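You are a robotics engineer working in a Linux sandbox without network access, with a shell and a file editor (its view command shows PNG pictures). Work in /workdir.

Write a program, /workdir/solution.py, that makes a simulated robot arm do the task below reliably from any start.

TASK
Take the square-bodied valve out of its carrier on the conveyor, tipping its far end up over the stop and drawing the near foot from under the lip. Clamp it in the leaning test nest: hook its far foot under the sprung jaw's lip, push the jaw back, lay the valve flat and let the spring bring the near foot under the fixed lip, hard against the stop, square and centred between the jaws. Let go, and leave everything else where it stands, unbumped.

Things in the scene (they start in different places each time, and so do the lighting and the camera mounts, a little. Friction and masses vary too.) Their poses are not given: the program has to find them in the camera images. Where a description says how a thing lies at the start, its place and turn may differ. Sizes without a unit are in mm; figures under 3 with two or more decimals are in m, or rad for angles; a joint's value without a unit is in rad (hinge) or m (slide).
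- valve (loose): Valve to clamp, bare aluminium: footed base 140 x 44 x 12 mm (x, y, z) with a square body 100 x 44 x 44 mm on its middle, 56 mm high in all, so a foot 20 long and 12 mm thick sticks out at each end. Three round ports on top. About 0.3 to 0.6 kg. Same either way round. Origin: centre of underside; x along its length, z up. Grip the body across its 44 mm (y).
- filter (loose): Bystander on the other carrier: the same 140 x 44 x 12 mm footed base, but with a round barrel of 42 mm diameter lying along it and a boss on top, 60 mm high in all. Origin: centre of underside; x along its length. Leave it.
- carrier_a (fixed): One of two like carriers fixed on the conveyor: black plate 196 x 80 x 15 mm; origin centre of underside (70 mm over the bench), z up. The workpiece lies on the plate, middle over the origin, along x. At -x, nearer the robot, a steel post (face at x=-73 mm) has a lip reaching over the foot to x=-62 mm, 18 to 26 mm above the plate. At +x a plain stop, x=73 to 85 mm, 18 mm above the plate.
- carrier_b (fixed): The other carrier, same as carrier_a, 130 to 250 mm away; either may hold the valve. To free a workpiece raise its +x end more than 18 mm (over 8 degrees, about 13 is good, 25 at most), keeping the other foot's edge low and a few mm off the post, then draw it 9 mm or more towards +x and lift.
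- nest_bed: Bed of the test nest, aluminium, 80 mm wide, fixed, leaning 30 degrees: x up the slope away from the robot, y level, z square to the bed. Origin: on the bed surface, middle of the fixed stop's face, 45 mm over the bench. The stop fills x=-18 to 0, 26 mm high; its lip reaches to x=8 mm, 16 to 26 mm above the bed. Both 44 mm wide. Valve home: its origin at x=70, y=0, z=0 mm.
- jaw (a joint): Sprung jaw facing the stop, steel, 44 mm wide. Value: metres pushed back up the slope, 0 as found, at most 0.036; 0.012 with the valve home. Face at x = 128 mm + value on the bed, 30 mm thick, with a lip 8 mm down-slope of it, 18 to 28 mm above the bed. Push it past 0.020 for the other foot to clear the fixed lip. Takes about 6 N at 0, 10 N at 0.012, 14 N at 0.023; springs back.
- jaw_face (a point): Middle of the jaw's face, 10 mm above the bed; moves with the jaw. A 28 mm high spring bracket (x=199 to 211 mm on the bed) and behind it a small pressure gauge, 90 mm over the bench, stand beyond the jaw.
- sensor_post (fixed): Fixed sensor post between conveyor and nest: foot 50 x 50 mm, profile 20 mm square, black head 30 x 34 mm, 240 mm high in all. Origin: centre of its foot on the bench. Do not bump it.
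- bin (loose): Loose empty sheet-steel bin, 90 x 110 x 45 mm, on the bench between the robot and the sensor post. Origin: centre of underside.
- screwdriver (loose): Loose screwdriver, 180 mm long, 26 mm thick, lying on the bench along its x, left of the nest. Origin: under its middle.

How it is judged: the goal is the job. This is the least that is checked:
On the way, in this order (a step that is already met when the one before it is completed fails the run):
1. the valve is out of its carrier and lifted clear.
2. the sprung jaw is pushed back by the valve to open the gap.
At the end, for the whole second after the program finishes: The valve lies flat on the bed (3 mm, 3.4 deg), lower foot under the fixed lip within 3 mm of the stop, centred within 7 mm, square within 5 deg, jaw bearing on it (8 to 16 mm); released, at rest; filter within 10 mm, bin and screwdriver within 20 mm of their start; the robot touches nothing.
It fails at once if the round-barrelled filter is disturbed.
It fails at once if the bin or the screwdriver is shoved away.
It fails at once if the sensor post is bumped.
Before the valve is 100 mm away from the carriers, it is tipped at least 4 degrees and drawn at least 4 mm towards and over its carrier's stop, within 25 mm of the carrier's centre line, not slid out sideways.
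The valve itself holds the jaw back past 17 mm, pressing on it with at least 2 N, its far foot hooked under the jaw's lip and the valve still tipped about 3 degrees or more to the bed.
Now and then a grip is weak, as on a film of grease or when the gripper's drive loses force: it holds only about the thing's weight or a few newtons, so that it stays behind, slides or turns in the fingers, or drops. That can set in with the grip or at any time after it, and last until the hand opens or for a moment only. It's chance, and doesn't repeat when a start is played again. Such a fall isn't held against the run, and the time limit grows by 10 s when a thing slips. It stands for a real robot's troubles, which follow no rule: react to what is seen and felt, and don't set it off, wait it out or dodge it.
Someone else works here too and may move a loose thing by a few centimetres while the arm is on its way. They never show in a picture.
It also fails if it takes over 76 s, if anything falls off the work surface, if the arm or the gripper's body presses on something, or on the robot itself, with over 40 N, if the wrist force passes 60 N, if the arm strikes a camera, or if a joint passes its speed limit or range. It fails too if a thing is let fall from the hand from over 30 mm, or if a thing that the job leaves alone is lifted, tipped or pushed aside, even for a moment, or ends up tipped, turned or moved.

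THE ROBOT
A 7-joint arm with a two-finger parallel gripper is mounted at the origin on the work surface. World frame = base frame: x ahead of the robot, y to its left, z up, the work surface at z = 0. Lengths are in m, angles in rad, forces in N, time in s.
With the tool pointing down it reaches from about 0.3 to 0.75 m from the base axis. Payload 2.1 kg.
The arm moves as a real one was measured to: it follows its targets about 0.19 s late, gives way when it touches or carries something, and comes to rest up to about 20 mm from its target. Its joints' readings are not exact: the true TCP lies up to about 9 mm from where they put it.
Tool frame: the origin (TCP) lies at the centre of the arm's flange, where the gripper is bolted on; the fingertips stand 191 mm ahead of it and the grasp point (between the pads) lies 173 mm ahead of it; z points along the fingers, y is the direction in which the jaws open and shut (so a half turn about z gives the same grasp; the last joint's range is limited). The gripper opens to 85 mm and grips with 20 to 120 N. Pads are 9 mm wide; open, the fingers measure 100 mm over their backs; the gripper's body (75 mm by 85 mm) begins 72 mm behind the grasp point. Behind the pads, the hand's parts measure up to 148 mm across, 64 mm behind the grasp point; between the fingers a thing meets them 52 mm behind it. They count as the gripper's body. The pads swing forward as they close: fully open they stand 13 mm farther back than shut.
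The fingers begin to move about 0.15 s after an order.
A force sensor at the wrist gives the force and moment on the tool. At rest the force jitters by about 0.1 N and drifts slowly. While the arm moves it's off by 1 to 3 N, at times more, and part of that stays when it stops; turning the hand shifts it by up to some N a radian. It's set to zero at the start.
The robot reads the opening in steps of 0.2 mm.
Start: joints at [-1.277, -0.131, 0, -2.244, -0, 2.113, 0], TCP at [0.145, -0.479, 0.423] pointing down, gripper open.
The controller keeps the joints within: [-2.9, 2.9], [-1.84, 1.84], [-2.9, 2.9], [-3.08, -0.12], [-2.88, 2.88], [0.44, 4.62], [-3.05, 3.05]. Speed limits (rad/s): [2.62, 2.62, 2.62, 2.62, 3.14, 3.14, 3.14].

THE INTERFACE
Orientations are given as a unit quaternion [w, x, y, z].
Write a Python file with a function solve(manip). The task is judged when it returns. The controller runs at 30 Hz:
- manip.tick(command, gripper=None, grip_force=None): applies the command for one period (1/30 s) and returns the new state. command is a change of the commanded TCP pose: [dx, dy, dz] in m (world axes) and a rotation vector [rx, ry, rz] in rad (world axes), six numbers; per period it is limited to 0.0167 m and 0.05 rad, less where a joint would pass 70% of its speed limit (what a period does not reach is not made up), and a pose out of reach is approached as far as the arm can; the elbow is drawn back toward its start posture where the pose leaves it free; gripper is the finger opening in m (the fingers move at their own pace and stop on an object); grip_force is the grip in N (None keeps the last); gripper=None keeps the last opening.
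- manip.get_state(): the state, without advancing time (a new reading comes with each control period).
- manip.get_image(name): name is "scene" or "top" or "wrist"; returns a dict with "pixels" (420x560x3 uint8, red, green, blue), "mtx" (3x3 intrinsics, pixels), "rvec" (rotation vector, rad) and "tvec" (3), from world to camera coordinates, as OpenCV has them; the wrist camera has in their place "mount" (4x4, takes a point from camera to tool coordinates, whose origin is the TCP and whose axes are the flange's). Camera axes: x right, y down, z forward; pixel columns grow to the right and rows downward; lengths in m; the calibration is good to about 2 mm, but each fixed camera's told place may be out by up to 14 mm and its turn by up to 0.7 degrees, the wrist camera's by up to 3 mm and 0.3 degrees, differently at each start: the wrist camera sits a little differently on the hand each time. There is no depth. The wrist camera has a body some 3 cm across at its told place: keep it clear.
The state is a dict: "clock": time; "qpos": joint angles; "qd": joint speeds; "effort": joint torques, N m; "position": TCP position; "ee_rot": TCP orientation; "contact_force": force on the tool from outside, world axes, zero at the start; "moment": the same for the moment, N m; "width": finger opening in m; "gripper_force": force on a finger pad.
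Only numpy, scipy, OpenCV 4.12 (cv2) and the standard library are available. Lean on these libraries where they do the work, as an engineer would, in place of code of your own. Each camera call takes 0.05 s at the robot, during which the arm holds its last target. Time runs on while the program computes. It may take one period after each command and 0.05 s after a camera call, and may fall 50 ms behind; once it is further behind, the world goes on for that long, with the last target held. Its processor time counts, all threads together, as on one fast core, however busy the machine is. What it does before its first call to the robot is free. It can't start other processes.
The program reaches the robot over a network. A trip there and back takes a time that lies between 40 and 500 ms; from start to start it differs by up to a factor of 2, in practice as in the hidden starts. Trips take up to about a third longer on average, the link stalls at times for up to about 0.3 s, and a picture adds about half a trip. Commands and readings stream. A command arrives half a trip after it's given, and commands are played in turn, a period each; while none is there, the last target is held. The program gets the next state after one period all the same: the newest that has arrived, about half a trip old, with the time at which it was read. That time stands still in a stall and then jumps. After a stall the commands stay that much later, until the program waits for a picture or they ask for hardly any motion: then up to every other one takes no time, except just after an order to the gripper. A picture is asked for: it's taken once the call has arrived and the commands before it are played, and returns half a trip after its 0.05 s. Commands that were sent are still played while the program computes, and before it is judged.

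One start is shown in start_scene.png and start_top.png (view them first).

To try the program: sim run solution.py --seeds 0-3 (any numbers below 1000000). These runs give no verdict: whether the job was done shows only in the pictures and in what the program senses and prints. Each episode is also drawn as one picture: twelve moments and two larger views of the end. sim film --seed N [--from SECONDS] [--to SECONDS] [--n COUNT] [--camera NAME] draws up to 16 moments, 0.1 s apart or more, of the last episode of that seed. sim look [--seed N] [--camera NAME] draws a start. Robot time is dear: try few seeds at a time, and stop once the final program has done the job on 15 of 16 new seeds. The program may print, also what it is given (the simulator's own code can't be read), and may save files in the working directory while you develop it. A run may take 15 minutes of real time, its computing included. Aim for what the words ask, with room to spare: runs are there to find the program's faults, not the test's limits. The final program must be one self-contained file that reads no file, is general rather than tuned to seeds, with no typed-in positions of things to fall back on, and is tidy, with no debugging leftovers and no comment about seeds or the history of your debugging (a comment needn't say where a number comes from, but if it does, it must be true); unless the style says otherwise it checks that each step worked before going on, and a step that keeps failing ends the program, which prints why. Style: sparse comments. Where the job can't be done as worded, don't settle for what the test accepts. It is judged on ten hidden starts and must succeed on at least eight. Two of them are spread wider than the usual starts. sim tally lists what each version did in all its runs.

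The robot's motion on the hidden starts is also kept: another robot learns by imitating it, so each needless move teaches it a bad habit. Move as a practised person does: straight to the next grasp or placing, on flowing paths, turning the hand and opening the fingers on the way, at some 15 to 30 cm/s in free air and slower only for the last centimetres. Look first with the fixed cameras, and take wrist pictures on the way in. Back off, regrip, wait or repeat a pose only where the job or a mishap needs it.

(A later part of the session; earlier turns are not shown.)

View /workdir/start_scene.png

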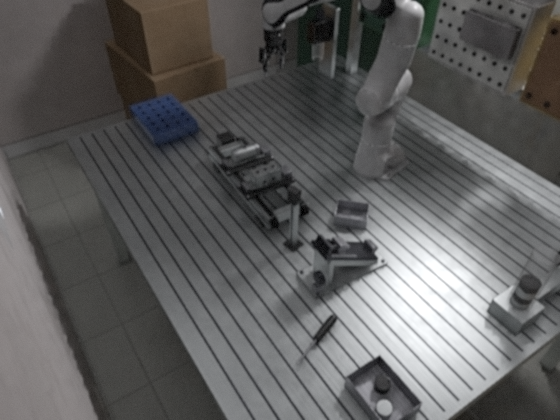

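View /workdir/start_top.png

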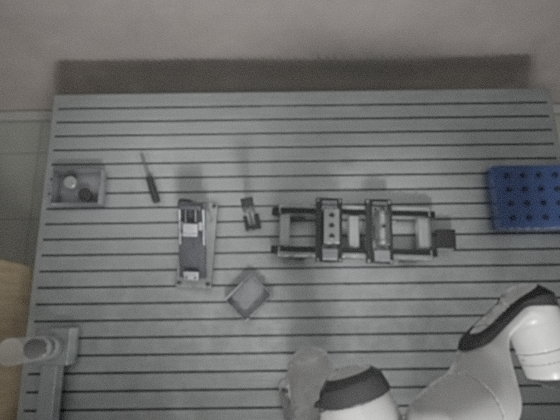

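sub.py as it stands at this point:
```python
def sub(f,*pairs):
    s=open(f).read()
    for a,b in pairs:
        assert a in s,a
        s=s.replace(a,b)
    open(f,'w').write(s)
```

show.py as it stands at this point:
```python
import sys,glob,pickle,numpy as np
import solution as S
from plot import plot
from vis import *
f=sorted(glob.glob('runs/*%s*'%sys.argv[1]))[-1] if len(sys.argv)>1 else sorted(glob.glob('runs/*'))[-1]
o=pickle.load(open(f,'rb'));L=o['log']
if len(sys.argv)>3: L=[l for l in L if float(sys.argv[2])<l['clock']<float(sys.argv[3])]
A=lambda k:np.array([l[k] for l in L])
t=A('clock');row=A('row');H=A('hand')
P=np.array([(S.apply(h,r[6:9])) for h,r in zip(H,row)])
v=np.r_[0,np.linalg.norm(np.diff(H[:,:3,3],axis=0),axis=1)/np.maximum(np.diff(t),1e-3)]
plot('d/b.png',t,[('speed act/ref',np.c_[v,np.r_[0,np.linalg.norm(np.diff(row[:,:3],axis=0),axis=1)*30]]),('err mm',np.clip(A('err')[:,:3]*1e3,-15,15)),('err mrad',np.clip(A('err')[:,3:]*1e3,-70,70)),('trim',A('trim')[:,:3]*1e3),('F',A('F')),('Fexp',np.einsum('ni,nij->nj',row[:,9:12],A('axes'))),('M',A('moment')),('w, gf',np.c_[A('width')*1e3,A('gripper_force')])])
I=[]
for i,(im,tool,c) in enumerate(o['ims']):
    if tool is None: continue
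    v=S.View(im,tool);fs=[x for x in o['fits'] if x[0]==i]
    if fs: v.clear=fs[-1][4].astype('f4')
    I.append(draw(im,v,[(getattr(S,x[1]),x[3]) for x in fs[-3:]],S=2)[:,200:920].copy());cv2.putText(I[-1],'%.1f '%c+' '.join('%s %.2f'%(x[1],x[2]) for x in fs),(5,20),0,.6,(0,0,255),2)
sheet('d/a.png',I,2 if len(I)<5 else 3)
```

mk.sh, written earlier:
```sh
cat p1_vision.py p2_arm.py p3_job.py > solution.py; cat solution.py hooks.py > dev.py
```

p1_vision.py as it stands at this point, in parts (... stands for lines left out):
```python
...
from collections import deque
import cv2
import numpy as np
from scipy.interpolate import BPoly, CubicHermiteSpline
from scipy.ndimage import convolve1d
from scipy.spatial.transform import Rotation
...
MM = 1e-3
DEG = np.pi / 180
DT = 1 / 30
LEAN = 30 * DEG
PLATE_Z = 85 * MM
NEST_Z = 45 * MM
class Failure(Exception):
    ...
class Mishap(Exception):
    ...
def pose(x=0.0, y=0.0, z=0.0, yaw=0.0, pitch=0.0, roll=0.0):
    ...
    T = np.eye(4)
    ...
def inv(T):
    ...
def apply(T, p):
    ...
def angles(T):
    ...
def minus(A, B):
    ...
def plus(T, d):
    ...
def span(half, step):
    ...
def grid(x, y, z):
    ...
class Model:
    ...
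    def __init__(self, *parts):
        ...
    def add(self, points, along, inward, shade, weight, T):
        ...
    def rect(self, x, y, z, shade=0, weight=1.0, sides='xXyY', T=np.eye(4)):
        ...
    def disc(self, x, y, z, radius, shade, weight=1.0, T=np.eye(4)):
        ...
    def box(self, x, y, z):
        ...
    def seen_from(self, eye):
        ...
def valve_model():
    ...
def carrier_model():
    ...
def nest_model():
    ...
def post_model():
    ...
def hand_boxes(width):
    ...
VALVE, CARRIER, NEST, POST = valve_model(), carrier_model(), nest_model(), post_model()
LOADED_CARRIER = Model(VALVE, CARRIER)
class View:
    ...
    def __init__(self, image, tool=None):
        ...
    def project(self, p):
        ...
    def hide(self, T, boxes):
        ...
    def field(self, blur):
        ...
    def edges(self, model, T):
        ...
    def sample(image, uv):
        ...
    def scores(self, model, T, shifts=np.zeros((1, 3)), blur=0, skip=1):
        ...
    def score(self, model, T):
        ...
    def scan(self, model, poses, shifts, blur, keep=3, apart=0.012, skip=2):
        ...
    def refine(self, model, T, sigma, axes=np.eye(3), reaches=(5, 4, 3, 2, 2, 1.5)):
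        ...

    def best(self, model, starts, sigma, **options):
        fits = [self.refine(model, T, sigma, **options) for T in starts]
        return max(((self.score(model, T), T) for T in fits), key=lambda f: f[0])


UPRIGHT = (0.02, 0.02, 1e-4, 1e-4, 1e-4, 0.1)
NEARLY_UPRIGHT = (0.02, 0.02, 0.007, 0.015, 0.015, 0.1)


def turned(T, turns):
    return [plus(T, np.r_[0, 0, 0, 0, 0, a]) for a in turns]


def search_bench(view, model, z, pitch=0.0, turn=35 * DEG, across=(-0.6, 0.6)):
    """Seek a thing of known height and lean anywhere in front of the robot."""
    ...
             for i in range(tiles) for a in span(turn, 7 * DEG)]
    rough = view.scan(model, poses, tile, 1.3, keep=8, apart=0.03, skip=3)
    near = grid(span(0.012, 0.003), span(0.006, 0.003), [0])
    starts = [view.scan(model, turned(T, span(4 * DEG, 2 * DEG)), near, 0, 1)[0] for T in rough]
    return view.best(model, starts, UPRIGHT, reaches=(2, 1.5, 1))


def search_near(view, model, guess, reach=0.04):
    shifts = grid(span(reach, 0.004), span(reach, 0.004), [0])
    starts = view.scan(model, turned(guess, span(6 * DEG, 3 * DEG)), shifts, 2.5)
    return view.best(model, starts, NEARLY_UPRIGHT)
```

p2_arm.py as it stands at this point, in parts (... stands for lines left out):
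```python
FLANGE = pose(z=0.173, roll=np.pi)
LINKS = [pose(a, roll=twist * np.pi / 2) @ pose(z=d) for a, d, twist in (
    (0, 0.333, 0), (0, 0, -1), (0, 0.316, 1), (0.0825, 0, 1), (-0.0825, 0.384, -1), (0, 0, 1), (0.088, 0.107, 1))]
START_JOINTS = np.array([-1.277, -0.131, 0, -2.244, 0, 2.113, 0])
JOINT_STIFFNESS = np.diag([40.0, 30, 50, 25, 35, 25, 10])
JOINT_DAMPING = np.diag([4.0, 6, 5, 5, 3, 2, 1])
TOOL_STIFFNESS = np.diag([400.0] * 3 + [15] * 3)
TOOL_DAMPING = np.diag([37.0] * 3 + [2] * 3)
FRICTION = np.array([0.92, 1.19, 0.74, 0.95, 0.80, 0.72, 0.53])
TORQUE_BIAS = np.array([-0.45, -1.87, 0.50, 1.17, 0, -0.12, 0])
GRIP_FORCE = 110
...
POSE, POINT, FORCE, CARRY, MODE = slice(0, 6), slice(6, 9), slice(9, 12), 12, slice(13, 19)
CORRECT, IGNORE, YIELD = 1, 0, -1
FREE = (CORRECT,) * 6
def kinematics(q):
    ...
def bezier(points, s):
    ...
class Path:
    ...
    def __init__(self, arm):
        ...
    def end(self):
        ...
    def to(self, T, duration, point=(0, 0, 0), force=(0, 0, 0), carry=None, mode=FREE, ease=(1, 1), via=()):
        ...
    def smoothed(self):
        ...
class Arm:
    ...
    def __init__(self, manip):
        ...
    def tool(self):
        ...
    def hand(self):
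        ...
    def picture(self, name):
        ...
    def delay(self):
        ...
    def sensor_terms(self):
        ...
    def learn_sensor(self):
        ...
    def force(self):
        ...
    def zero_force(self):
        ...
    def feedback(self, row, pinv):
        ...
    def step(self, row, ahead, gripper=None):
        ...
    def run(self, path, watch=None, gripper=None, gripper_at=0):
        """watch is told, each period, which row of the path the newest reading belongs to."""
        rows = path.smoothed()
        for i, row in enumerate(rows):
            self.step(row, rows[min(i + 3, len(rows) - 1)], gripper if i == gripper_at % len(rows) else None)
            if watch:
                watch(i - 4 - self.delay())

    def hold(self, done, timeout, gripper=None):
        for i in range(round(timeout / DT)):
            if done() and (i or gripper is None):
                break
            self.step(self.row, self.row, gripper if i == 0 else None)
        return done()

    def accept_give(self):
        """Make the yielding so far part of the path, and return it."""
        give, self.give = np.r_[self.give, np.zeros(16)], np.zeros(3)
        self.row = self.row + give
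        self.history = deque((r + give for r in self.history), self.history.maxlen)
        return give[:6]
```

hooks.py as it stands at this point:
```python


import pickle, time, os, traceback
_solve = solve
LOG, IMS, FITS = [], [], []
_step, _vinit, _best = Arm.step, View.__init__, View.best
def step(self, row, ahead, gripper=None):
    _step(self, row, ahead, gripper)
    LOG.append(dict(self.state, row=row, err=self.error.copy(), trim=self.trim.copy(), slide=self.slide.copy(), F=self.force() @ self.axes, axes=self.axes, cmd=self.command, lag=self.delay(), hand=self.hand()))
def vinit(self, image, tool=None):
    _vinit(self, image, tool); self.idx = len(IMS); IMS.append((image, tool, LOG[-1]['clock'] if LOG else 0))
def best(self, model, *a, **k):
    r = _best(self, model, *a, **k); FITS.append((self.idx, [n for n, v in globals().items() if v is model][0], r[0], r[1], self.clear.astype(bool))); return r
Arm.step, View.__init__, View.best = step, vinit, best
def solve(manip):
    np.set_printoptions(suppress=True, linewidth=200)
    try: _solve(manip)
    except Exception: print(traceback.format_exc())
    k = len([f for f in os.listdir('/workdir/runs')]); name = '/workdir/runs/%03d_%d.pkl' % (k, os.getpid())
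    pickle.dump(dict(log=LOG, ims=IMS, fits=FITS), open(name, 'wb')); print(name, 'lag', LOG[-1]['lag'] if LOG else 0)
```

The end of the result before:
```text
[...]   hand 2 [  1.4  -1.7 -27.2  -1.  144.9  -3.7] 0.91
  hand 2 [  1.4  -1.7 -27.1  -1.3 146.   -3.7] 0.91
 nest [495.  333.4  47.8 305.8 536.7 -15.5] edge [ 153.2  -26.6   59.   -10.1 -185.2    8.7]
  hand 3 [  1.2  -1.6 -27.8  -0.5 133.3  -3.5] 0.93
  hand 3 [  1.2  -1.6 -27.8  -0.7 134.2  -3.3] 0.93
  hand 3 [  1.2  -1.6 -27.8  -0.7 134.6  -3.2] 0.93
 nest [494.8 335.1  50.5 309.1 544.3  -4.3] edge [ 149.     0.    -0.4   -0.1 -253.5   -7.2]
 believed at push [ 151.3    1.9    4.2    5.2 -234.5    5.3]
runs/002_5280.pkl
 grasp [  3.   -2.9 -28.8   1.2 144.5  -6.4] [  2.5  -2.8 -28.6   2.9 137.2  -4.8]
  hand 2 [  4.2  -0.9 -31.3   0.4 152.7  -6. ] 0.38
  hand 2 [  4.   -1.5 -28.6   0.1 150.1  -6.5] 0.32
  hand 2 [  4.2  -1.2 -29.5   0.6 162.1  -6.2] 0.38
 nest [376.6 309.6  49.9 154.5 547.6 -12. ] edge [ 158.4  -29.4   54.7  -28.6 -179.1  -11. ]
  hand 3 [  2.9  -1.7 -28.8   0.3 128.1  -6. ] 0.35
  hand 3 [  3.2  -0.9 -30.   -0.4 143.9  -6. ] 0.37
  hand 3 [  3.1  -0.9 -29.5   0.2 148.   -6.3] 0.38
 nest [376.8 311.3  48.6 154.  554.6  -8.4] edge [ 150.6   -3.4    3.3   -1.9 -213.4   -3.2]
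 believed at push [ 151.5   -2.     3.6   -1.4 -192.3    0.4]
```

```bash
cd /workdir; python3 - <<'E'
from sub import sub
sub('p1_vision.py',("""def search_near(view, model, guess, reach=0.04):
    shifts = grid(span(reach, 0.004), span(reach, 0.004), [0])
    starts = view.scan(model, turned(guess, span(6 * DEG, 3 * DEG)), shifts, 2.5)
    return view.best(model, starts, NEARLY_UPRIGHT)
""","""def search_near(view, model, guess, reach=0.044, turn=6 * DEG, sigma=NEARLY_UPRIGHT):
    shifts = grid(span(reach, 0.004), span(reach, 0.004), [0])
    starts = view.scan(model, turned(guess, span(turn, 3 * DEG)), shifts, 2.5, keep=4)
    return view.best(model, starts, sigma)


def search_valve(view, guess, reach, pitch, yaw=0.0, roll=0.0):
    \"\"\"Seek the valve within reach (along its own axes) of guess, swung about its middle.\"\"\"
    top, axes = pose(z=45 * MM), guess[:3, :3]
    poses = [guess @ top @ pose(yaw=a, pitch=b, roll=c) @ inv(top)
             for a in span(yaw, 6 * DEG) for b in span(pitch, 7 * DEG) for c in span(roll, 15 * DEG)]
    shifts = grid(span(reach[0], 0.003), span(reach[1], 0.003), span(reach[2], 0.007)) @ axes.T
    starts = view.scan(VALVE, poses, shifts, 3, keep=5, apart=0.006)
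    sigma = (0.02, 0.02, 0.02, 0.01 + roll / 2, 0.1, 0.02 + yaw / 2)
    return view.best(VALVE, starts, sigma, axes=axes, reaches=(7, 6, 5, 4, 3, 2, 2, 1.5, 1.5))


def search_fallen(view, near):
    \"\"\"Seek a valve that lies, ports upwards, somewhere around near.\"\"\"
    shifts = grid(span(0.18, 0.006), span(0.24, 0.006), [0])
    poses = [pose(near[0], near[1], z, a) for z in (0, 0.04, 0.08) for a in span(80 * DEG, 10 * DEG).tolist() + [np.pi / 2]]
    rough = view.scan(VALVE, poses, shifts, 2.5, keep=4, apart=0.025, skip=3)
    fits = [search_valve(view, T, (0.009, 0.009, 0.021), 28 * DEG, 6 * DEG, 15 * DEG) for T in rough]
    return max(fits, key=lambda fit: fit[0])
"""))
sub('p2_arm.py',("""            if watch:
                watch(i - 4 - self.delay())
""","""            try:
                if watch:
                    watch(i - 4 - self.delay())
            except Mishap:
                for k in np.minimum(i + np.cumsum(np.linspace(0.85, 0.1, 6)), len(rows) - 1):
                    braking = rows[int(k)] + k % 1 * (rows[int(np.ceil(k))] - rows[int(k)])
                    self.step(braking, braking)
                raise
"""),
("""    def hold(self, done, timeout, gripper=None):
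        for i in range(round(timeout / DT)):
            if done() and (i or gripper is None):
                break
            self.step(self.row, self.row, gripper if i == 0 else None)
        return done()
""","""    def hold(self, done, timeout, gripper=None):
        for i in range(round(timeout / DT)):
            if done() and (i or gripper is None):
                break
            self.step(self.row, self.row, gripper if i == 0 else None)
        return done()

    def settle(self):
        \"\"\"Stay where the hand is, pressing no harder than it does.\"\"\"
        self.accept_give()
        self.trim[:] = 0
        path = Path(self)
        path.to(self.hand(), 0.2, self.row[POINT], 0.7 * self.force(), mode=(IGNORE,) * 6)
        self.run(path)
"""))
E
cat > p3_job.py <<'E'


# ---------------------------------------------------------------- the job

OPEN = 0.085
ATTEMPTS = 4
HOME = pose(70 * MM)
NEAR_EDGE, MIDDLE, FAR_EDGE = pose(-70 * MM), pose(), pose(70 * MM)
ON_PLATE = (CORRECT, IGNORE, IGNORE, IGNORE, CORRECT, CORRECT)
ON_BED = (CORRECT, CORRECT, YIELD, IGNORE, CORRECT, CORRECT)
FLAT_ON_BED = (IGNORE, CORRECT, YIELD, IGNORE, IGNORE, CORRECT)


def raised(T, height):
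    return pose(z=height) @ T


def place_in(frame, T):
    """Position (mm) and yaw, pitch, roll (degrees) of T in frame."""
    T = inv(frame) @ T
    return T[:3, 3] / MM, np.array(angles(T)) / DEG


def grip_on(valve):
    """The hand leans a little away from the robot, which spares the wrist in the nest."""
    lean = np.interp(np.linalg.norm(valve[:2, 3]), [0.64, 0.72], [-8 * DEG, 0])
    return valve @ pose(z=31 * MM, pitch=lean)


class Job:
    def __init__(self, manip):
        self.arm = Arm(manip)
        self.carrier = self.nest = self.post = self.valve = None
        self.held = None
        self.last_held_at = None

    def run(self):
        self.survey()
        self.look_at_carrier()
        for attempt in range(ATTEMPTS):
            try:
                if attempt:
                    self.recover()
                    if self.held is None and self.is_home():
                        self.withdraw()
                        return
                self.grasp()
                if not self.in_nest():
                    self.carry_to_nest()
                    self.look_at_nest()
                self.hook()
                self.push_jaw()
                self.lay_flat()
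                self.let_go()
                self.withdraw()
                return
            except Mishap as mishap:
                print(f'Mishap at {self.arm.state["clock"]:.1f} s: {mishap}.')
                reason = mishap
        raise Failure(f'{ATTEMPTS} tries went wrong; in the last, {reason}')

    # Where things are

    def survey(self):
        for _ in range(3):
            view = self.arm.picture('top')
            valve_score, self.carrier = search_bench(view, LOADED_CARRIER, PLATE_Z)
            nest_score, self.nest = search_bench(view, NEST, NEST_Z, LEAN)
            low, high = sorted((self.carrier[1, 3], self.nest[1, 3]))
            if min(valve_score, nest_score) > 0.33 and high - low > 0.2:
                post_score, self.post = search_bench(view, POST, 0, turn=21 * DEG, across=(low + 0.08, high - 0.06))
                if post_score > 0.4:
                    return
        raise Failure('the top camera does not show the valve, the nest and the sensor post')

    def look_at_carrier(self):
        arm, guess = self.arm, self.carrier
        for height in (0.085, 0.12):
            path = Path(arm)
            self.swing(path, raised(grip_on(guess @ pose(0.008)), height), (0.3, 0.2), 0.01, 0.04)
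            arm.run(path, lambda row: arm.learn_sensor(), gripper=OPEN)
            view = arm.picture('wrist')
            carrier_score, carrier = search_near(view, CARRIER, guess)
            valve_score, self.valve = search_near(view, VALVE, carrier, 0.032, 12 * DEG, FLAT_ON_PLATE)
            if carrier_score > 0.4 and valve_score > 0.55:
                # The top camera's error is much the same for everything it saw.
                error = pose(*(carrier - guess)[:2, 3])
                self.carrier, self.nest, self.post = carrier, error @ self.nest, error @ self.post
                return
        raise Failure('the wrist camera does not show the valve in its carrier')

    def look_in_hand(self, reach, pitch):
        view = self.arm.picture('wrist')
        hand = self.arm.hand()
        score, valve = search_valve(view, hand @ self.held, reach, pitch)
        if score < 0.7:
            score, valve = search_valve(view, hand @ self.held, (0.051, 0.006, 0.028), 42 * DEG)
        if score < 0.5:
            raise Mishap('the valve cannot be made out in the hand')
        self.valve, self.held = valve, inv(hand) @ valve
        return view

    def refit_nest(self, view, reach):
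        view.hide(self.valve, VALVE.boxes)
        score, nest = search_near(view, NEST, self.nest, reach)
        if score > 0.45:
            self.nest = nest
        return score > 0.45

    def look_at_nest(self):
        arm = self.arm
        if not self.refit_nest(self.look_in_hand((0.009, 0.006, 0.007), 7 * DEG), 0.036):
            path = Path(arm)
            self.lead(path, self.nest, FAR_EDGE, (190, 0, 70), -4, 0.5)
            arm.run(path, self.watch_grip)
            if not self.refit_nest(self.look_in_hand((0.009, 0.006, 0.007), 7 * DEG), 0.052):
                raise Failure('the wrist camera does not show the nest')
        arm.zero_force()

    def in_nest(self):
        (x, y, z), (yaw, _, _) = place_in(self.nest, self.valve @ FAR_EDGE)
        return 70 < x < 170 and abs(y) < 20 and z < 10 and abs(yaw) < 15

    def under_carrier_lip(self):
        (x, y, z), _ = place_in(self.carrier, self.valve @ NEAR_EDGE)
        return -80 < x < -56 and abs(y) < 45 and abs(z) < 12

    def is_home(self):
        place, turn = place_in(self.nest @ HOME, self.valve)
        return np.all(np.abs(place) < [3.5, 5, 4.5]) and np.all(np.abs(turn) < 3.3)

    # Motions

    def post_margin(self, points):
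        """How far points of the hand's way lie above the height that the sensor post calls for."""
        apart = np.maximum(np.abs(points[:, :2] - self.post[:2, 3]) - [0.06, 0], 0)
        return points[:, 2] - np.interp(np.linalg.norm(apart, axis=1), [0.07, 0.1, 0.12, 0.125], [0.315, 0.21, 0.19, -1])

    def swing(self, path, goal, ease, rise, fall):
        """Take the hand to goal on an arc that clears the sensor post."""
        a, b = path.end[:3, 3], goal[:3, 3]
        across = (b - a) * [1, 1, 0]
        for extra in np.arange(0, 0.25, 0.01):
            via = [a + 0.15 * across + [0, 0, rise + extra], b - 0.2 * across + [0, 0, fall + 0.7 * extra]]
            line = bezier([a, *via, b], np.linspace(0, 1, 50))
            margin = self.post_margin(line)
            if margin.min() >= min(0, margin[0], margin[-1]):
                break
        length = np.linalg.norm(np.diff(line, axis=0), axis=1).sum()
        turn = np.linalg.norm(minus(goal, path.end)[3:])
        path.to(goal, max(length / 0.22, turn / 0.6, 0.5), ease=ease, via=via)

    def lead(self, path, frame, edge, place, tilt, duration, force=(0, 0, 0), **options):
        """Bring an edge of the held valve to place (mm in frame), its far end up by tilt degrees."""
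        point = self.held @ edge
        goal = frame @ pose(*np.array(place) * MM, pitch=tilt * DEG) @ inv(point)
        path.to(goal, duration, point[:3, 3], frame[:3, :3] @ force, **options)

    def holding(self):
        return 0.037 < self.arm.state['width'] < 0.048

    def watch_grip(self, row=None):
        if not self.holding():
            raise Mishap('the valve has slipped out of the fingers')
        self.last_held_at = self.arm.hand()[:3, 3]
        if np.linalg.norm(self.arm.force()) > 33:
            raise Mishap('the valve is jammed')

    # Steps

    def grasp(self):
        arm, grip = self.arm, grip_on(self.valve)
        if self.post_margin(grip[None, :3, 3])[0] < 0:
            raise Failure('the valve lies too near the sensor post to be gripped')
        arm.zero_force()
        path = Path(arm)
        height = (inv(grip) @ path.end)[2, 3]
        if height > 0.05:
            path.to(grip @ pose(z=0.04), max(0.35, np.linalg.norm(minus(grip, path.end)[3:]) / 0.6), ease=(0.8, 1))
        path.to(grip, 0.55, ease=(1.3, 0.3))

        def watch(row):
            if np.linalg.norm(arm.force()) > 15 and arm.state['width'] > 0.08:
                raise Mishap('the fingers met something on the way to the valve')
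        arm.run(path, watch, gripper=0.0, gripper_at=-7)
        arm.hold(lambda: arm.state['width'] < 0.0445, 2.0)
        self.held = inv(arm.hand()) @ self.valve
        self.held[1, 3] = 0
        self.last_held_at = grip[:3, 3]
        if not self.holding():
            raise Mishap('the fingers did not close on the valve')

    def carry_to_nest(self):
        arm = self.arm
        path = Path(arm)
        if self.under_carrier_lip():
            (x, y, _), (yaw, tilt, _) = place_in(self.carrier, arm.hand() @ self.held @ NEAR_EDGE)
            track = self.carrier @ pose(-0.07, y * MM, yaw=yaw * DEG) @ pose(0.07)
            arm.axes = track[:3, :3]
            self.lead(path, track, NEAR_EDGE, (max(x, -69.5), 0, 0), max(tilt, 3), 0.25, (0, 0, 6), carry=1, mode=ON_PLATE)
            self.lead(path, track, NEAR_EDGE, (max(x, -67), 0, 0), 13, 0.55, (-2, 0, 6), mode=ON_PLATE)
            self.lead(path, track, NEAR_EDGE, (-52, 0, 0), 14, 0.45, (-2.5, 0, 5), mode=ON_PLATE)
            drawn = len(path.rows)
            self.lead(path, track, NEAR_EDGE, (-45, 0, 35), 14, 0.45, ease=(0.5, 1.5))
        else:
            drawn = 0
            path.to(raised(path.end, 0.06), 0.6, carry=1, ease=(0.3, 1.3))
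        clear = len(path.rows)
        lookout = self.nest @ pose(0.160, -0.005, 0.058, pitch=-10 * DEG) @ inv(self.held @ FAR_EDGE)
        self.swing(path, lookout, (0.6, 0.2), 0.08, 0.02)

        def watch(row):
            self.watch_grip()
            if 0 < row < drawn and arm.error[2] > 4 * MM:
                raise Mishap('the valve has turned in the fingers')
            if drawn < row and np.linalg.norm(arm.force()) > 14:
                raise Mishap('the valve has caught on something')
            if row > clear:
                arm.learn_sensor()
        arm.run(path, watch)

    def watch_in_nest(self, row=None):
        self.watch_grip()
        arm = self.arm
        if arm.row[MODE][0] == CORRECT and arm.error[0] < -8 * MM or (arm.give @ arm.axes)[2] < -10 * MM:
            raise Mishap('the valve has slid in the fingers')
        if abs(arm.error[4]) > 4 * DEG:
            raise Mishap('the valve will not turn down on to the bed')

    def hook(self):
        """Set the far foot's edge on the bed, just short of the jaw's lip."""
        arm, nest = self.arm, self.nest
        arm.axes = nest[:3, :3]
        (x, _, z), _ = place_in(nest, arm.hand() @ self.held @ FAR_EDGE)
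        if z < 12 and x > 113:
            return
        path = Path(arm)
        if z > 36:
            self.lead(path, nest, FAR_EDGE, (108, 0, 36), -20, 0.55, ease=(0.8, 0.8), via=[apply(nest, [0.115, 0, 0.055])])
            self.lead(path, nest, FAR_EDGE, (108, 0, 6), -20, 0.5, ease=(1.4, 0.6))
        else:
            self.lead(path, nest, FAR_EDGE, ((x + 108) / 2, 0, 12), -20, 0.5, carry=1)
            self.lead(path, nest, FAR_EDGE, (108, 0, 6), -20, 0.4)
        self.lead(path, nest, FAR_EDGE, (111, 0, 2), -20, 0.35, (-1, 0, 4), mode=ON_BED)
        arm.run(path, self.watch_in_nest)
        if not arm.hold(lambda: (arm.force() @ arm.axes)[2] > 2, 1.5):
            raise Mishap('the far foot has not met the bed')

    def push_jaw(self):
        arm = self.arm
        arm.accept_give()
        (x, _, z), (_, tilt, _) = place_in(self.nest, pose(*arm.row[POSE]) @ self.held @ FAR_EDGE)
        bed = self.nest @ pose(z=z * MM)
        tilt = 0 if tilt > -6 else -17
        path = Path(arm)
        for goal, duration, force in ((122, 0.35, 2.5), (125, 0.15, 8.5), (155 if tilt else 150, 0.85, 19.5)):
            if goal > x:
                self.lead(path, bed, FAR_EDGE, (goal, 0, 0), tilt * np.interp(goal, [125, 155], [1, 0.82]),
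                          duration, (-force, 0, 4), carry=1, mode=ON_BED)
        arm.run(path, self.watch_in_nest)
        spring = lambda: -(arm.force() @ arm.axes)[0]
        edge = lambda: place_in(self.nest, arm.hand() @ self.held @ FAR_EDGE)[0]
        if not arm.hold(lambda: edge()[0] > goal - 4 and spring() > 13 or spring() > 28 or edge()[0] > goal + 5, 2.0):
            raise Mishap('the jaw has not gone back')
        if spring() < 13 or edge()[0] < goal - 7:
            raise Mishap('the valve is not holding the jaw back')
        arm.accept_give()
        self.nest = self.nest @ pose(z=edge()[2] * MM)

    def lay_flat(self):
        arm, nest = self.arm, self.nest
        path = Path(arm)
        self.lead(path, nest, FAR_EDGE, (158, 0, 0), 0, 0.85, (-19, 0, 4), mode=ON_BED)
        self.lead(path, nest, MIDDLE, (86, 0, 0), 0.5, 0.25, (-12, 0, 4), mode=FLAT_ON_BED)
        self.lead(path, nest, MIDDLE, (70, 0, 0), 0.5, 0.55, (-6, 0, 4), mode=FLAT_ON_BED)
        self.lead(path, nest, MIDDLE, (70, 0, 0), 0, 0.25, (0, 0, 1), carry=0, mode=FLAT_ON_BED)
        arm.run(path, self.watch_in_nest)

        def seated():
            (x, _, z), _ = place_in(nest @ HOME, arm.hand() @ self.held)
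            return abs(x) < 7 and abs(z) < 6
        if not arm.hold(seated, 1.2):
            raise Mishap('the near foot has not gone under the lip')

    def let_go(self):
        arm = self.arm
        arm.accept_give()
        if not arm.hold(lambda: arm.state['width'] > 0.05, 2.0, gripper=OPEN):
            raise Failure('the fingers do not open')
        self.held = None

    def withdraw(self):
        arm = self.arm
        path = Path(arm)
        path.to(path.end @ pose(z=0.07), 0.55, ease=(0.6, 0.6))
        arm.run(path)
        view = arm.picture('wrist')
        score, self.valve = search_valve(view, self.nest @ HOME, (0.009, 0.009, 0.007), 0)
        if score > 0.6:
            self.refit_nest(view, 0.012)
        print('end', score, place_in(self.nest @ HOME, self.valve))
        if score < 0.6 or not self.is_home():
            raise Mishap('the valve is not home')

    # Mishaps

    def recover(self):
        """Ends with the hand open and the valve at rest, freshly seen."""
        arm = self.arm
        if self.held is not None and self.holding():
            self.put_down()
        was_held = self.held is not None and self.holding()
        self.let_go()
        path = Path(arm)
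        if was_held:
            arm.hold(lambda: arm.state['width'] > 0.08, 1.0)
            path.to(path.end @ pose(z=0.015), 0.3, carry=0)
        elif arm.row[2] < 0.2:
            path.to(path.end @ pose(z=0.05), 0.4, carry=0)
        else:
            path.to(path.end, 0.1, carry=0)
        arm.run(path)
        if np.linalg.norm(self.last_held_at[:2] - self.valve[:2, 3]) < 0.06 and self.look_again():
            return
        self.seek_fallen()

    def put_down(self):
        """Lower the valve until it rests on the carrier or in the nest."""
        arm = self.arm
        arm.settle()
        try:
            view = self.look_in_hand((0.021, 0.006, 0.014), 21 * DEG)
        except Mishap:
            self.valve = arm.hand() @ self.held
        path = Path(arm)
        (x, y, z), (_, tilt, _) = place_in(self.nest, self.valve @ FAR_EDGE)
        resting = dict(force=(0, 0, 1), carry=0, mode=(IGNORE,) * 6)
        if abs(y) < 60 and 40 < x < 220:
            if z > 15:
                self.lead(path, self.nest, FAR_EDGE, (108, 0, max(z, 36) if x > 114 else z), -18, 0.5)
                x, y, tilt = 108, 0, -18
                self.lead(path, self.nest, FAR_EDGE, (x, y, 0), tilt, 0.6)
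            x = 140 if tilt > -7 and x > 137 else min(x, 123)
            self.lead(path, self.nest, FAR_EDGE, (x, y, 0), 0 if x == 140 else -np.arctan2(26, x - 8) / DEG, 0.7, **resting)
        else:
            (x, y, z), _ = place_in(self.carrier, self.valve @ NEAR_EDGE)
            if abs(y) > 60 or abs(x + 60) > 60:
                raise Failure('the valve is stuck where it cannot be put down')
            x = np.clip(x, -70, -50) if z < 10 else -52
            self.lead(path, self.carrier, NEAR_EDGE, (x, np.clip(y, -15, 15), 0), 0 if x < -67 else 8, 0.5 + z / 150, **resting)
        arm.run(path)
        self.valve = path.end @ self.held
        self.last_held_at = self.valve[:3, 3]

    def look_again(self):
        view = self.arm.picture('wrist')
        score, valve = search_valve(view, self.valve, (0.012, 0.009, 0.014), 14 * DEG, 6 * DEG)
        if score < 0.7:
            score, valve = search_valve(view, self.valve, (0.048, 0.018, 0.021), 21 * DEG, 12 * DEG)
        if score < 0.6:
            return False
        yaw, pitch, roll = angles(valve)
        self.valve = valve if abs(yaw) < np.pi / 2 else valve @ pose(yaw=np.pi)
        if self.in_nest():
            self.refit_nest(view, 0.012)
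        return True

    def seek_fallen(self):
        arm, (x, y, _) = self.arm, self.last_held_at
        for dx, dy in ((0.03, 0.04), (-0.05, -0.03), (0.1, 0.12)):
            path = Path(arm)
            self.swing(path, pose(x + dx, y + dy, 0.32), (0.3, 0.3), 0.03, 0)
            arm.run(path)
            score, self.valve = search_fallen(arm.picture('wrist'), (x, y + 0.04))
            if score > 0.5:
                path = Path(arm)
                above = grip_on(self.valve) @ pose(z=0.085)
                if self.post_margin(above[None, :3, 3])[0] < 0:
                    raise Failure('the valve lies too near the sensor post to be gripped')
                self.swing(path, above, (0.3, 0.3), 0, 0.04)
                arm.run(path)
                if self.look_again():
                    return
        raise Failure('the valve was lost and is not to be seen with its ports upwards')


def solve(manip):
    try:
        Job(manip).run()
        print('The valve is clamped in the nest.')
    except Failure as failure:
        print(f'Stopped: {failure}.')
E
python3 - <<'E'
from sub import sub
sub('p1_vision.py',("NEARLY_UPRIGHT = (0.02, 0.02, 0.007, 0.015, 0.015, 0.1)\n","NEARLY_UPRIGHT = (0.02, 0.02, 0.007, 0.015, 0.015, 0.1)\nFLAT_ON_PLATE = (0.02, 0.02, 5e-4, 0.002, 0.002, 0.1)\n"))
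sub('hooks.py',("print(name, 'lag'","print(' '.join('%s:%.2f' % (f[1][:2], f[2]) for f in FITS)); print(name, 'lag'"))
E
sh mk.sh; sim run dev.py --seeds 2-5
```

```text
seed 2: ran (21.48 s, 1.07 s of it while the program computed)
  peaks (forces smoothed over 0.04 s; joint_speed as a share of its limit): {'wrist_N': 26.61, 'joint_speed': 0.22}
  printed:
    end 0.8767823216714834 (array([-0.24636791,  0.17205605,  0.85457815]), array([-0.19488389, -0.38982598, -0.01338078]))
    The valve is clamped in the nest.
    LO:0.56 NE:0.72 PO:0.87 CA:0.75 VA:0.91 VA:0.91 NE:0.86 VA:0.88 NE:0.78
    /workdir/runs/006_6947.pkl lag 8
seed 3: ran (20.1 s, 1.04 s of it while the program computed)
  peaks (forces smoothed over 0.04 s; joint_speed as a share of its limit): {'wrist_N': 24.58, 'joint_speed': 0.21}
  printed:
    end 0.8786004539427719 (array([ 0.30861481, -0.69606045,  2.61337834]), array([-0.06499088,  0.3127855 ,  0.06548648]))
    The valve is clamped in the nest.
    LO:0.51 NE:0.70 PO:0.89 CA:0.76 VA:0.93 VA:0.94 NE:0.87 VA:0.88 NE:0.79
    /workdir/runs/003_6948.pkl lag 8
seed 4: ran (20.89 s, 1.13 s of it while the program computed)
  peaks (forces smoothed over 0.04 s; joint_speed as a share of its limit): {'wrist_N': 26.03, 'joint_speed': 0.17}
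  printed:
    end 0.8748646351057017 (array([-0.4005506 ,  0.84535484,  0.58632536]), array([ 0.50194075, -0.78303037,  0.3692139 ]))
    The valve is clamped in the nest.
    LO:0.58 NE:0.61 PO:0.89 CA:0.81 VA:0.86 VA:0.90 NE:0.79 VA:0.87 NE:0.70
    /workdir/runs/004_6952.pkl lag 9
seed 5: ran (20.83 s, 1.07 s of it while the program computed)
  peaks (forces smoothed over 0.04 s; joint_speed as a share of its limit): {'wrist_N': 24.32, 'joint_speed': 0.2}
  printed:
    end 0.8879677583854696 (array([-0.07805535, -0.140069  ,  1.64809946]), array([ 0.01131693, -0.0566103 ,  0.02805966]))
    The valve is clamped in the nest.
    LO:0.54 NE:0.73 PO:0.88 CA:0.82 VA:0.91 VA:0.92 NE:0.86 VA:0.89 NE:0.81
    /workdir/runs/005_6954.pkl lag 10
seed 2 drawn, picture: /workdir/pics/film_10_2.png
seed 3 drawn, picture: /workdir/pics/film_10_3.png
seed 4 drawn, picture: /workdir/pics/film_10_4.png
seed 5 drawn, picture: /workdir/pics/film_10_5.png
4 run
```

```bash
cd /workdir; python3 show.py 004_
```

View /workdir/d/b.png

View /workdir/pics/film_10_4.png

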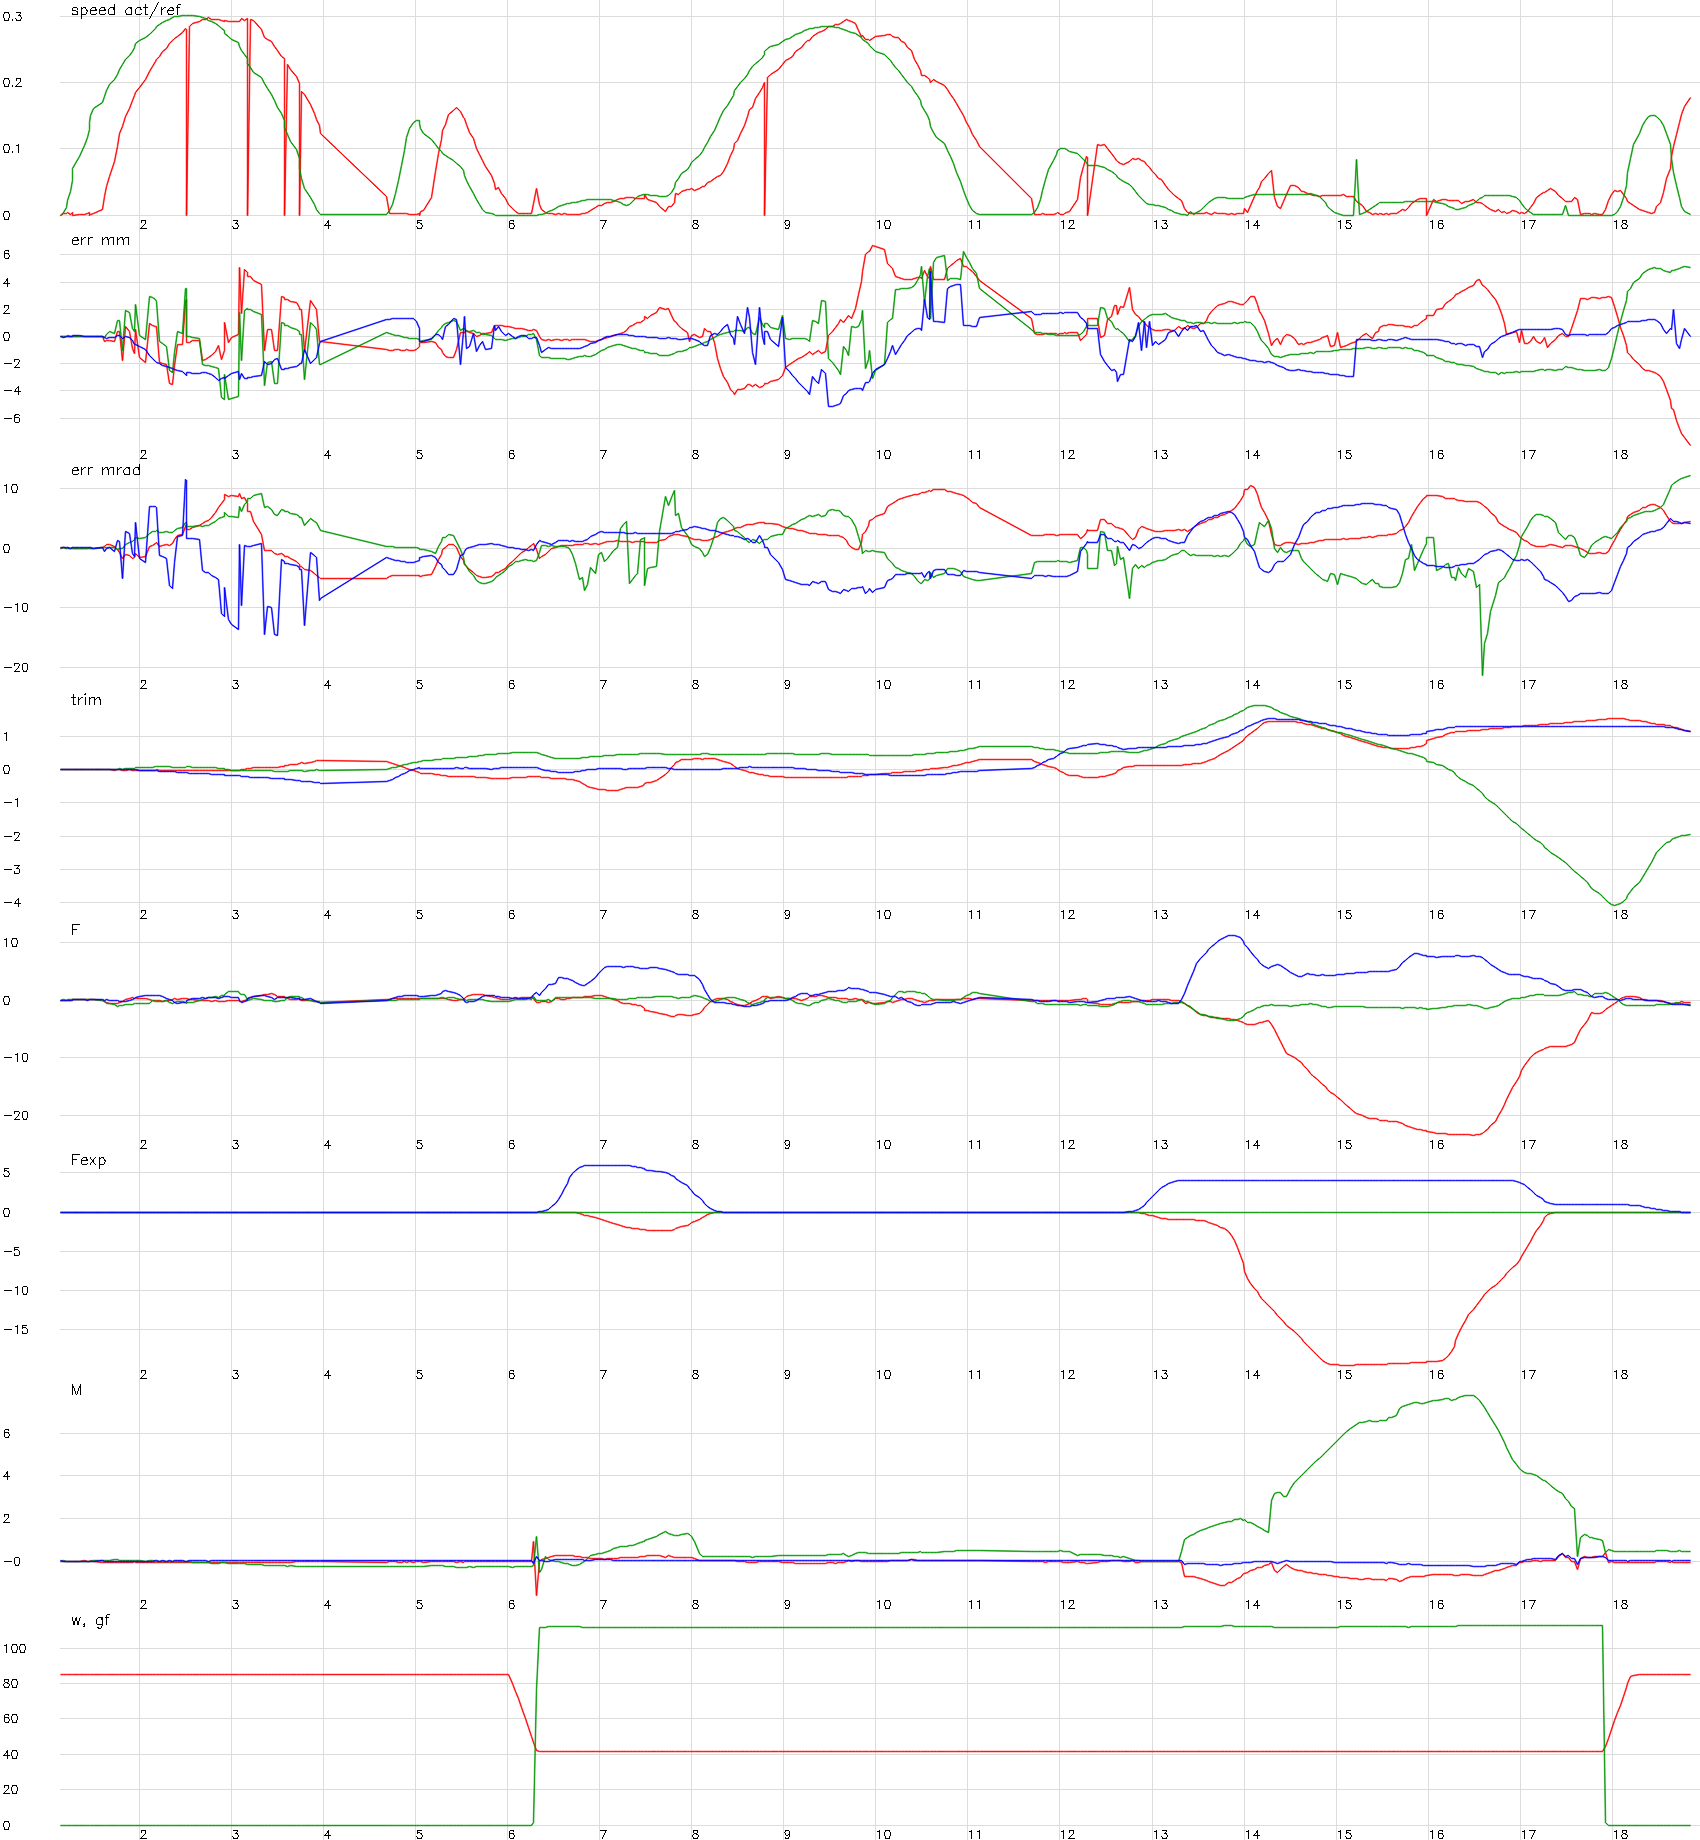

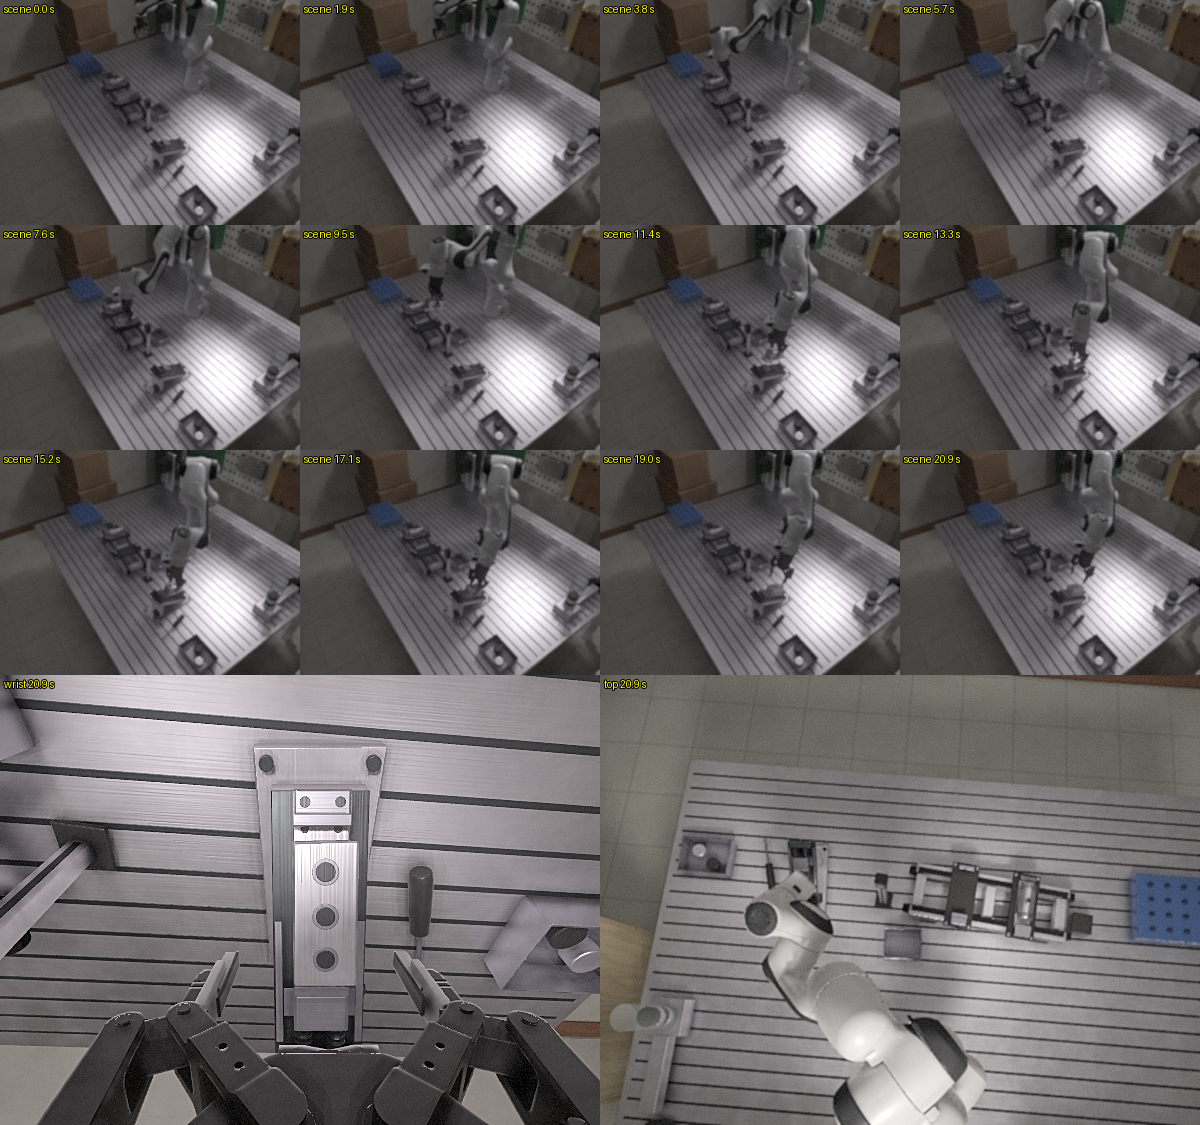

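```bash
cd /workdir; python3 - <<'E'
from sub import sub
sub('p3_job.py',("""        arm.accept_give()
        if not arm.hold(lambda: arm.state['width'] > 0.05""","""        arm.accept_give()
        arm.trim[:] = 0
        if not arm.hold(lambda: arm.state['width'] > 0.05"""),("print('end', score, place_in(self.nest @ HOME, self.valve))","print('end', np.round(place_in(self.nest @ HOME, self.valve), 1).ravel())"))
E
sh mk.sh; sim run dev.py --seeds 18,21,24,26,29,16,6,10 | grep -v drawn
```

```text
seed 18: ran (20.86 s, 1.07 s of it while the program computed)
  peaks (forces smoothed over 0.04 s; joint_speed as a share of its limit): {'wrist_N': 23.12, 'joint_speed': 0.2}
  printed:
    end [-0.2 -0.4  1.   0.6 -0.3 -0. ]
    The valve is clamped in the nest.
    LO:0.60 NE:0.55 PO:0.86 CA:0.77 VA:0.91 VA:0.92 NE:0.59 VA:0.90 NE:0.66
    /workdir/runs/010_10364.pkl lag 10
seed 21: ran (21.3 s, 1.06 s of it while the program computed)
  peaks (forces smoothed over 0.04 s; joint_speed as a share of its limit): {'wrist_N': 21.96, 'joint_speed': 0.25}
  printed:
    end [0.1 0.9 1.1 0.2 0.  0.1]
    The valve is clamped in the nest.
    LO:0.54 NE:0.56 PO:0.84 CA:0.74 VA:0.85 VA:0.94 NE:0.88 VA:0.85 NE:0.73
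    /workdir/runs/007_10365.pkl lag 10
seed 24: ran (20.92 s, 1.07 s of it while the program computed)
  peaks (forces smoothed over 0.04 s; joint_speed as a share of its limit): {'wrist_N': 23.02, 'joint_speed': 0.25}
  printed:
    end [-0.6  0.3  1.  -0.1 -0.7  0.2]
    The valve is clamped in the nest.
    LO:0.56 NE:0.73 PO:0.67 CA:0.72 VA:0.85 VA:0.93 NE:0.90 VA:0.87 NE:0.82
    /workdir/runs/009_10367.pkl lag 8
seed 26: ran (20.11 s, 1.15 s of it while the program computed)
  peaks (forces smoothed over 0.04 s; joint_speed as a share of its limit): {'wrist_N': 24.34, 'joint_speed': 0.21}
  printed:
    end [-0.6 -1.   0.1  0.1 -0.5  0.5]
    The valve is clamped in the nest.
    LO:0.54 NE:0.55 PO:0.85 CA:0.73 VA:0.89 VA:0.90 NE:0.66 VA:0.88 NE:0.66
    /workdir/runs/008_10366.pkl lag 6
seed 29: ran (20.7 s, 1.02 s of it while the program computed)
  peaks (forces smoothed over 0.04 s; joint_speed as a share of its limit): {'wrist_N': 23.61, 'joint_speed': 0.23}
  printed:
    end [-0.3 -0.9  1.2  0.  -0.3 -0.1]
    The valve is clamped in the nest.
    LO:0.54 NE:0.72 PO:0.87 CA:0.70 VA:0.90 VA:0.90 NE:0.86 VA:0.89 NE:0.75
    /workdir/runs/012_11362.pkl lag 10
seed 16: ran (20.62 s, 1.05 s of it while the program computed)
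  peaks (forces smoothed over 0.04 s; joint_speed as a share of its limit): {'wrist_N': 25.01, 'joint_speed': 0.25}
  printed:
    end [-0.3  0.5  1.3 -0.  -0.5  0.2]
    The valve is clamped in the nest.
    LO:0.61 NE:0.72 PO:0.77 CA:0.78 VA:0.90 VA:0.90 NE:0.87 VA:0.88 NE:0.75
    /workdir/runs/011_11365.pkl lag 7
seed 6: ran (21.12 s, 1.05 s of it while the program computed)
  peaks (forces smoothed over 0.04 s; joint_speed as a share of its limit): {'wrist_N': 22.71, 'joint_speed': 0.33}
  printed:
    end [-0.3 -1.3  0.6 -0.1 -0.2  0.3]
    The valve is clamped in the nest.
    LO:0.56 NE:0.62 PO:0.86 CA:0.82 VA:0.88 VA:0.93 NE:0.77 VA:0.92 NE:0.62
    /workdir/runs/013_11369.pkl lag 8
seed 10: ran (20.43 s, 1.02 s of it while the program computed)
  peaks (forces smoothed over 0.04 s; joint_speed as a share of its limit): {'wrist_N': 24.45, 'joint_speed': 0.22}
  printed:
    end [-0.1 -0.6  0.2 -0.1  0.  -0. ]
    The valve is clamped in the nest.
    LO:0.56 NE:0.57 PO:0.86 CA:0.83 VA:0.91 VA:0.90 NE:0.79 VA:0.89 NE:0.70
    /workdir/runs/014_11626.pkl lag 8
8 run
```

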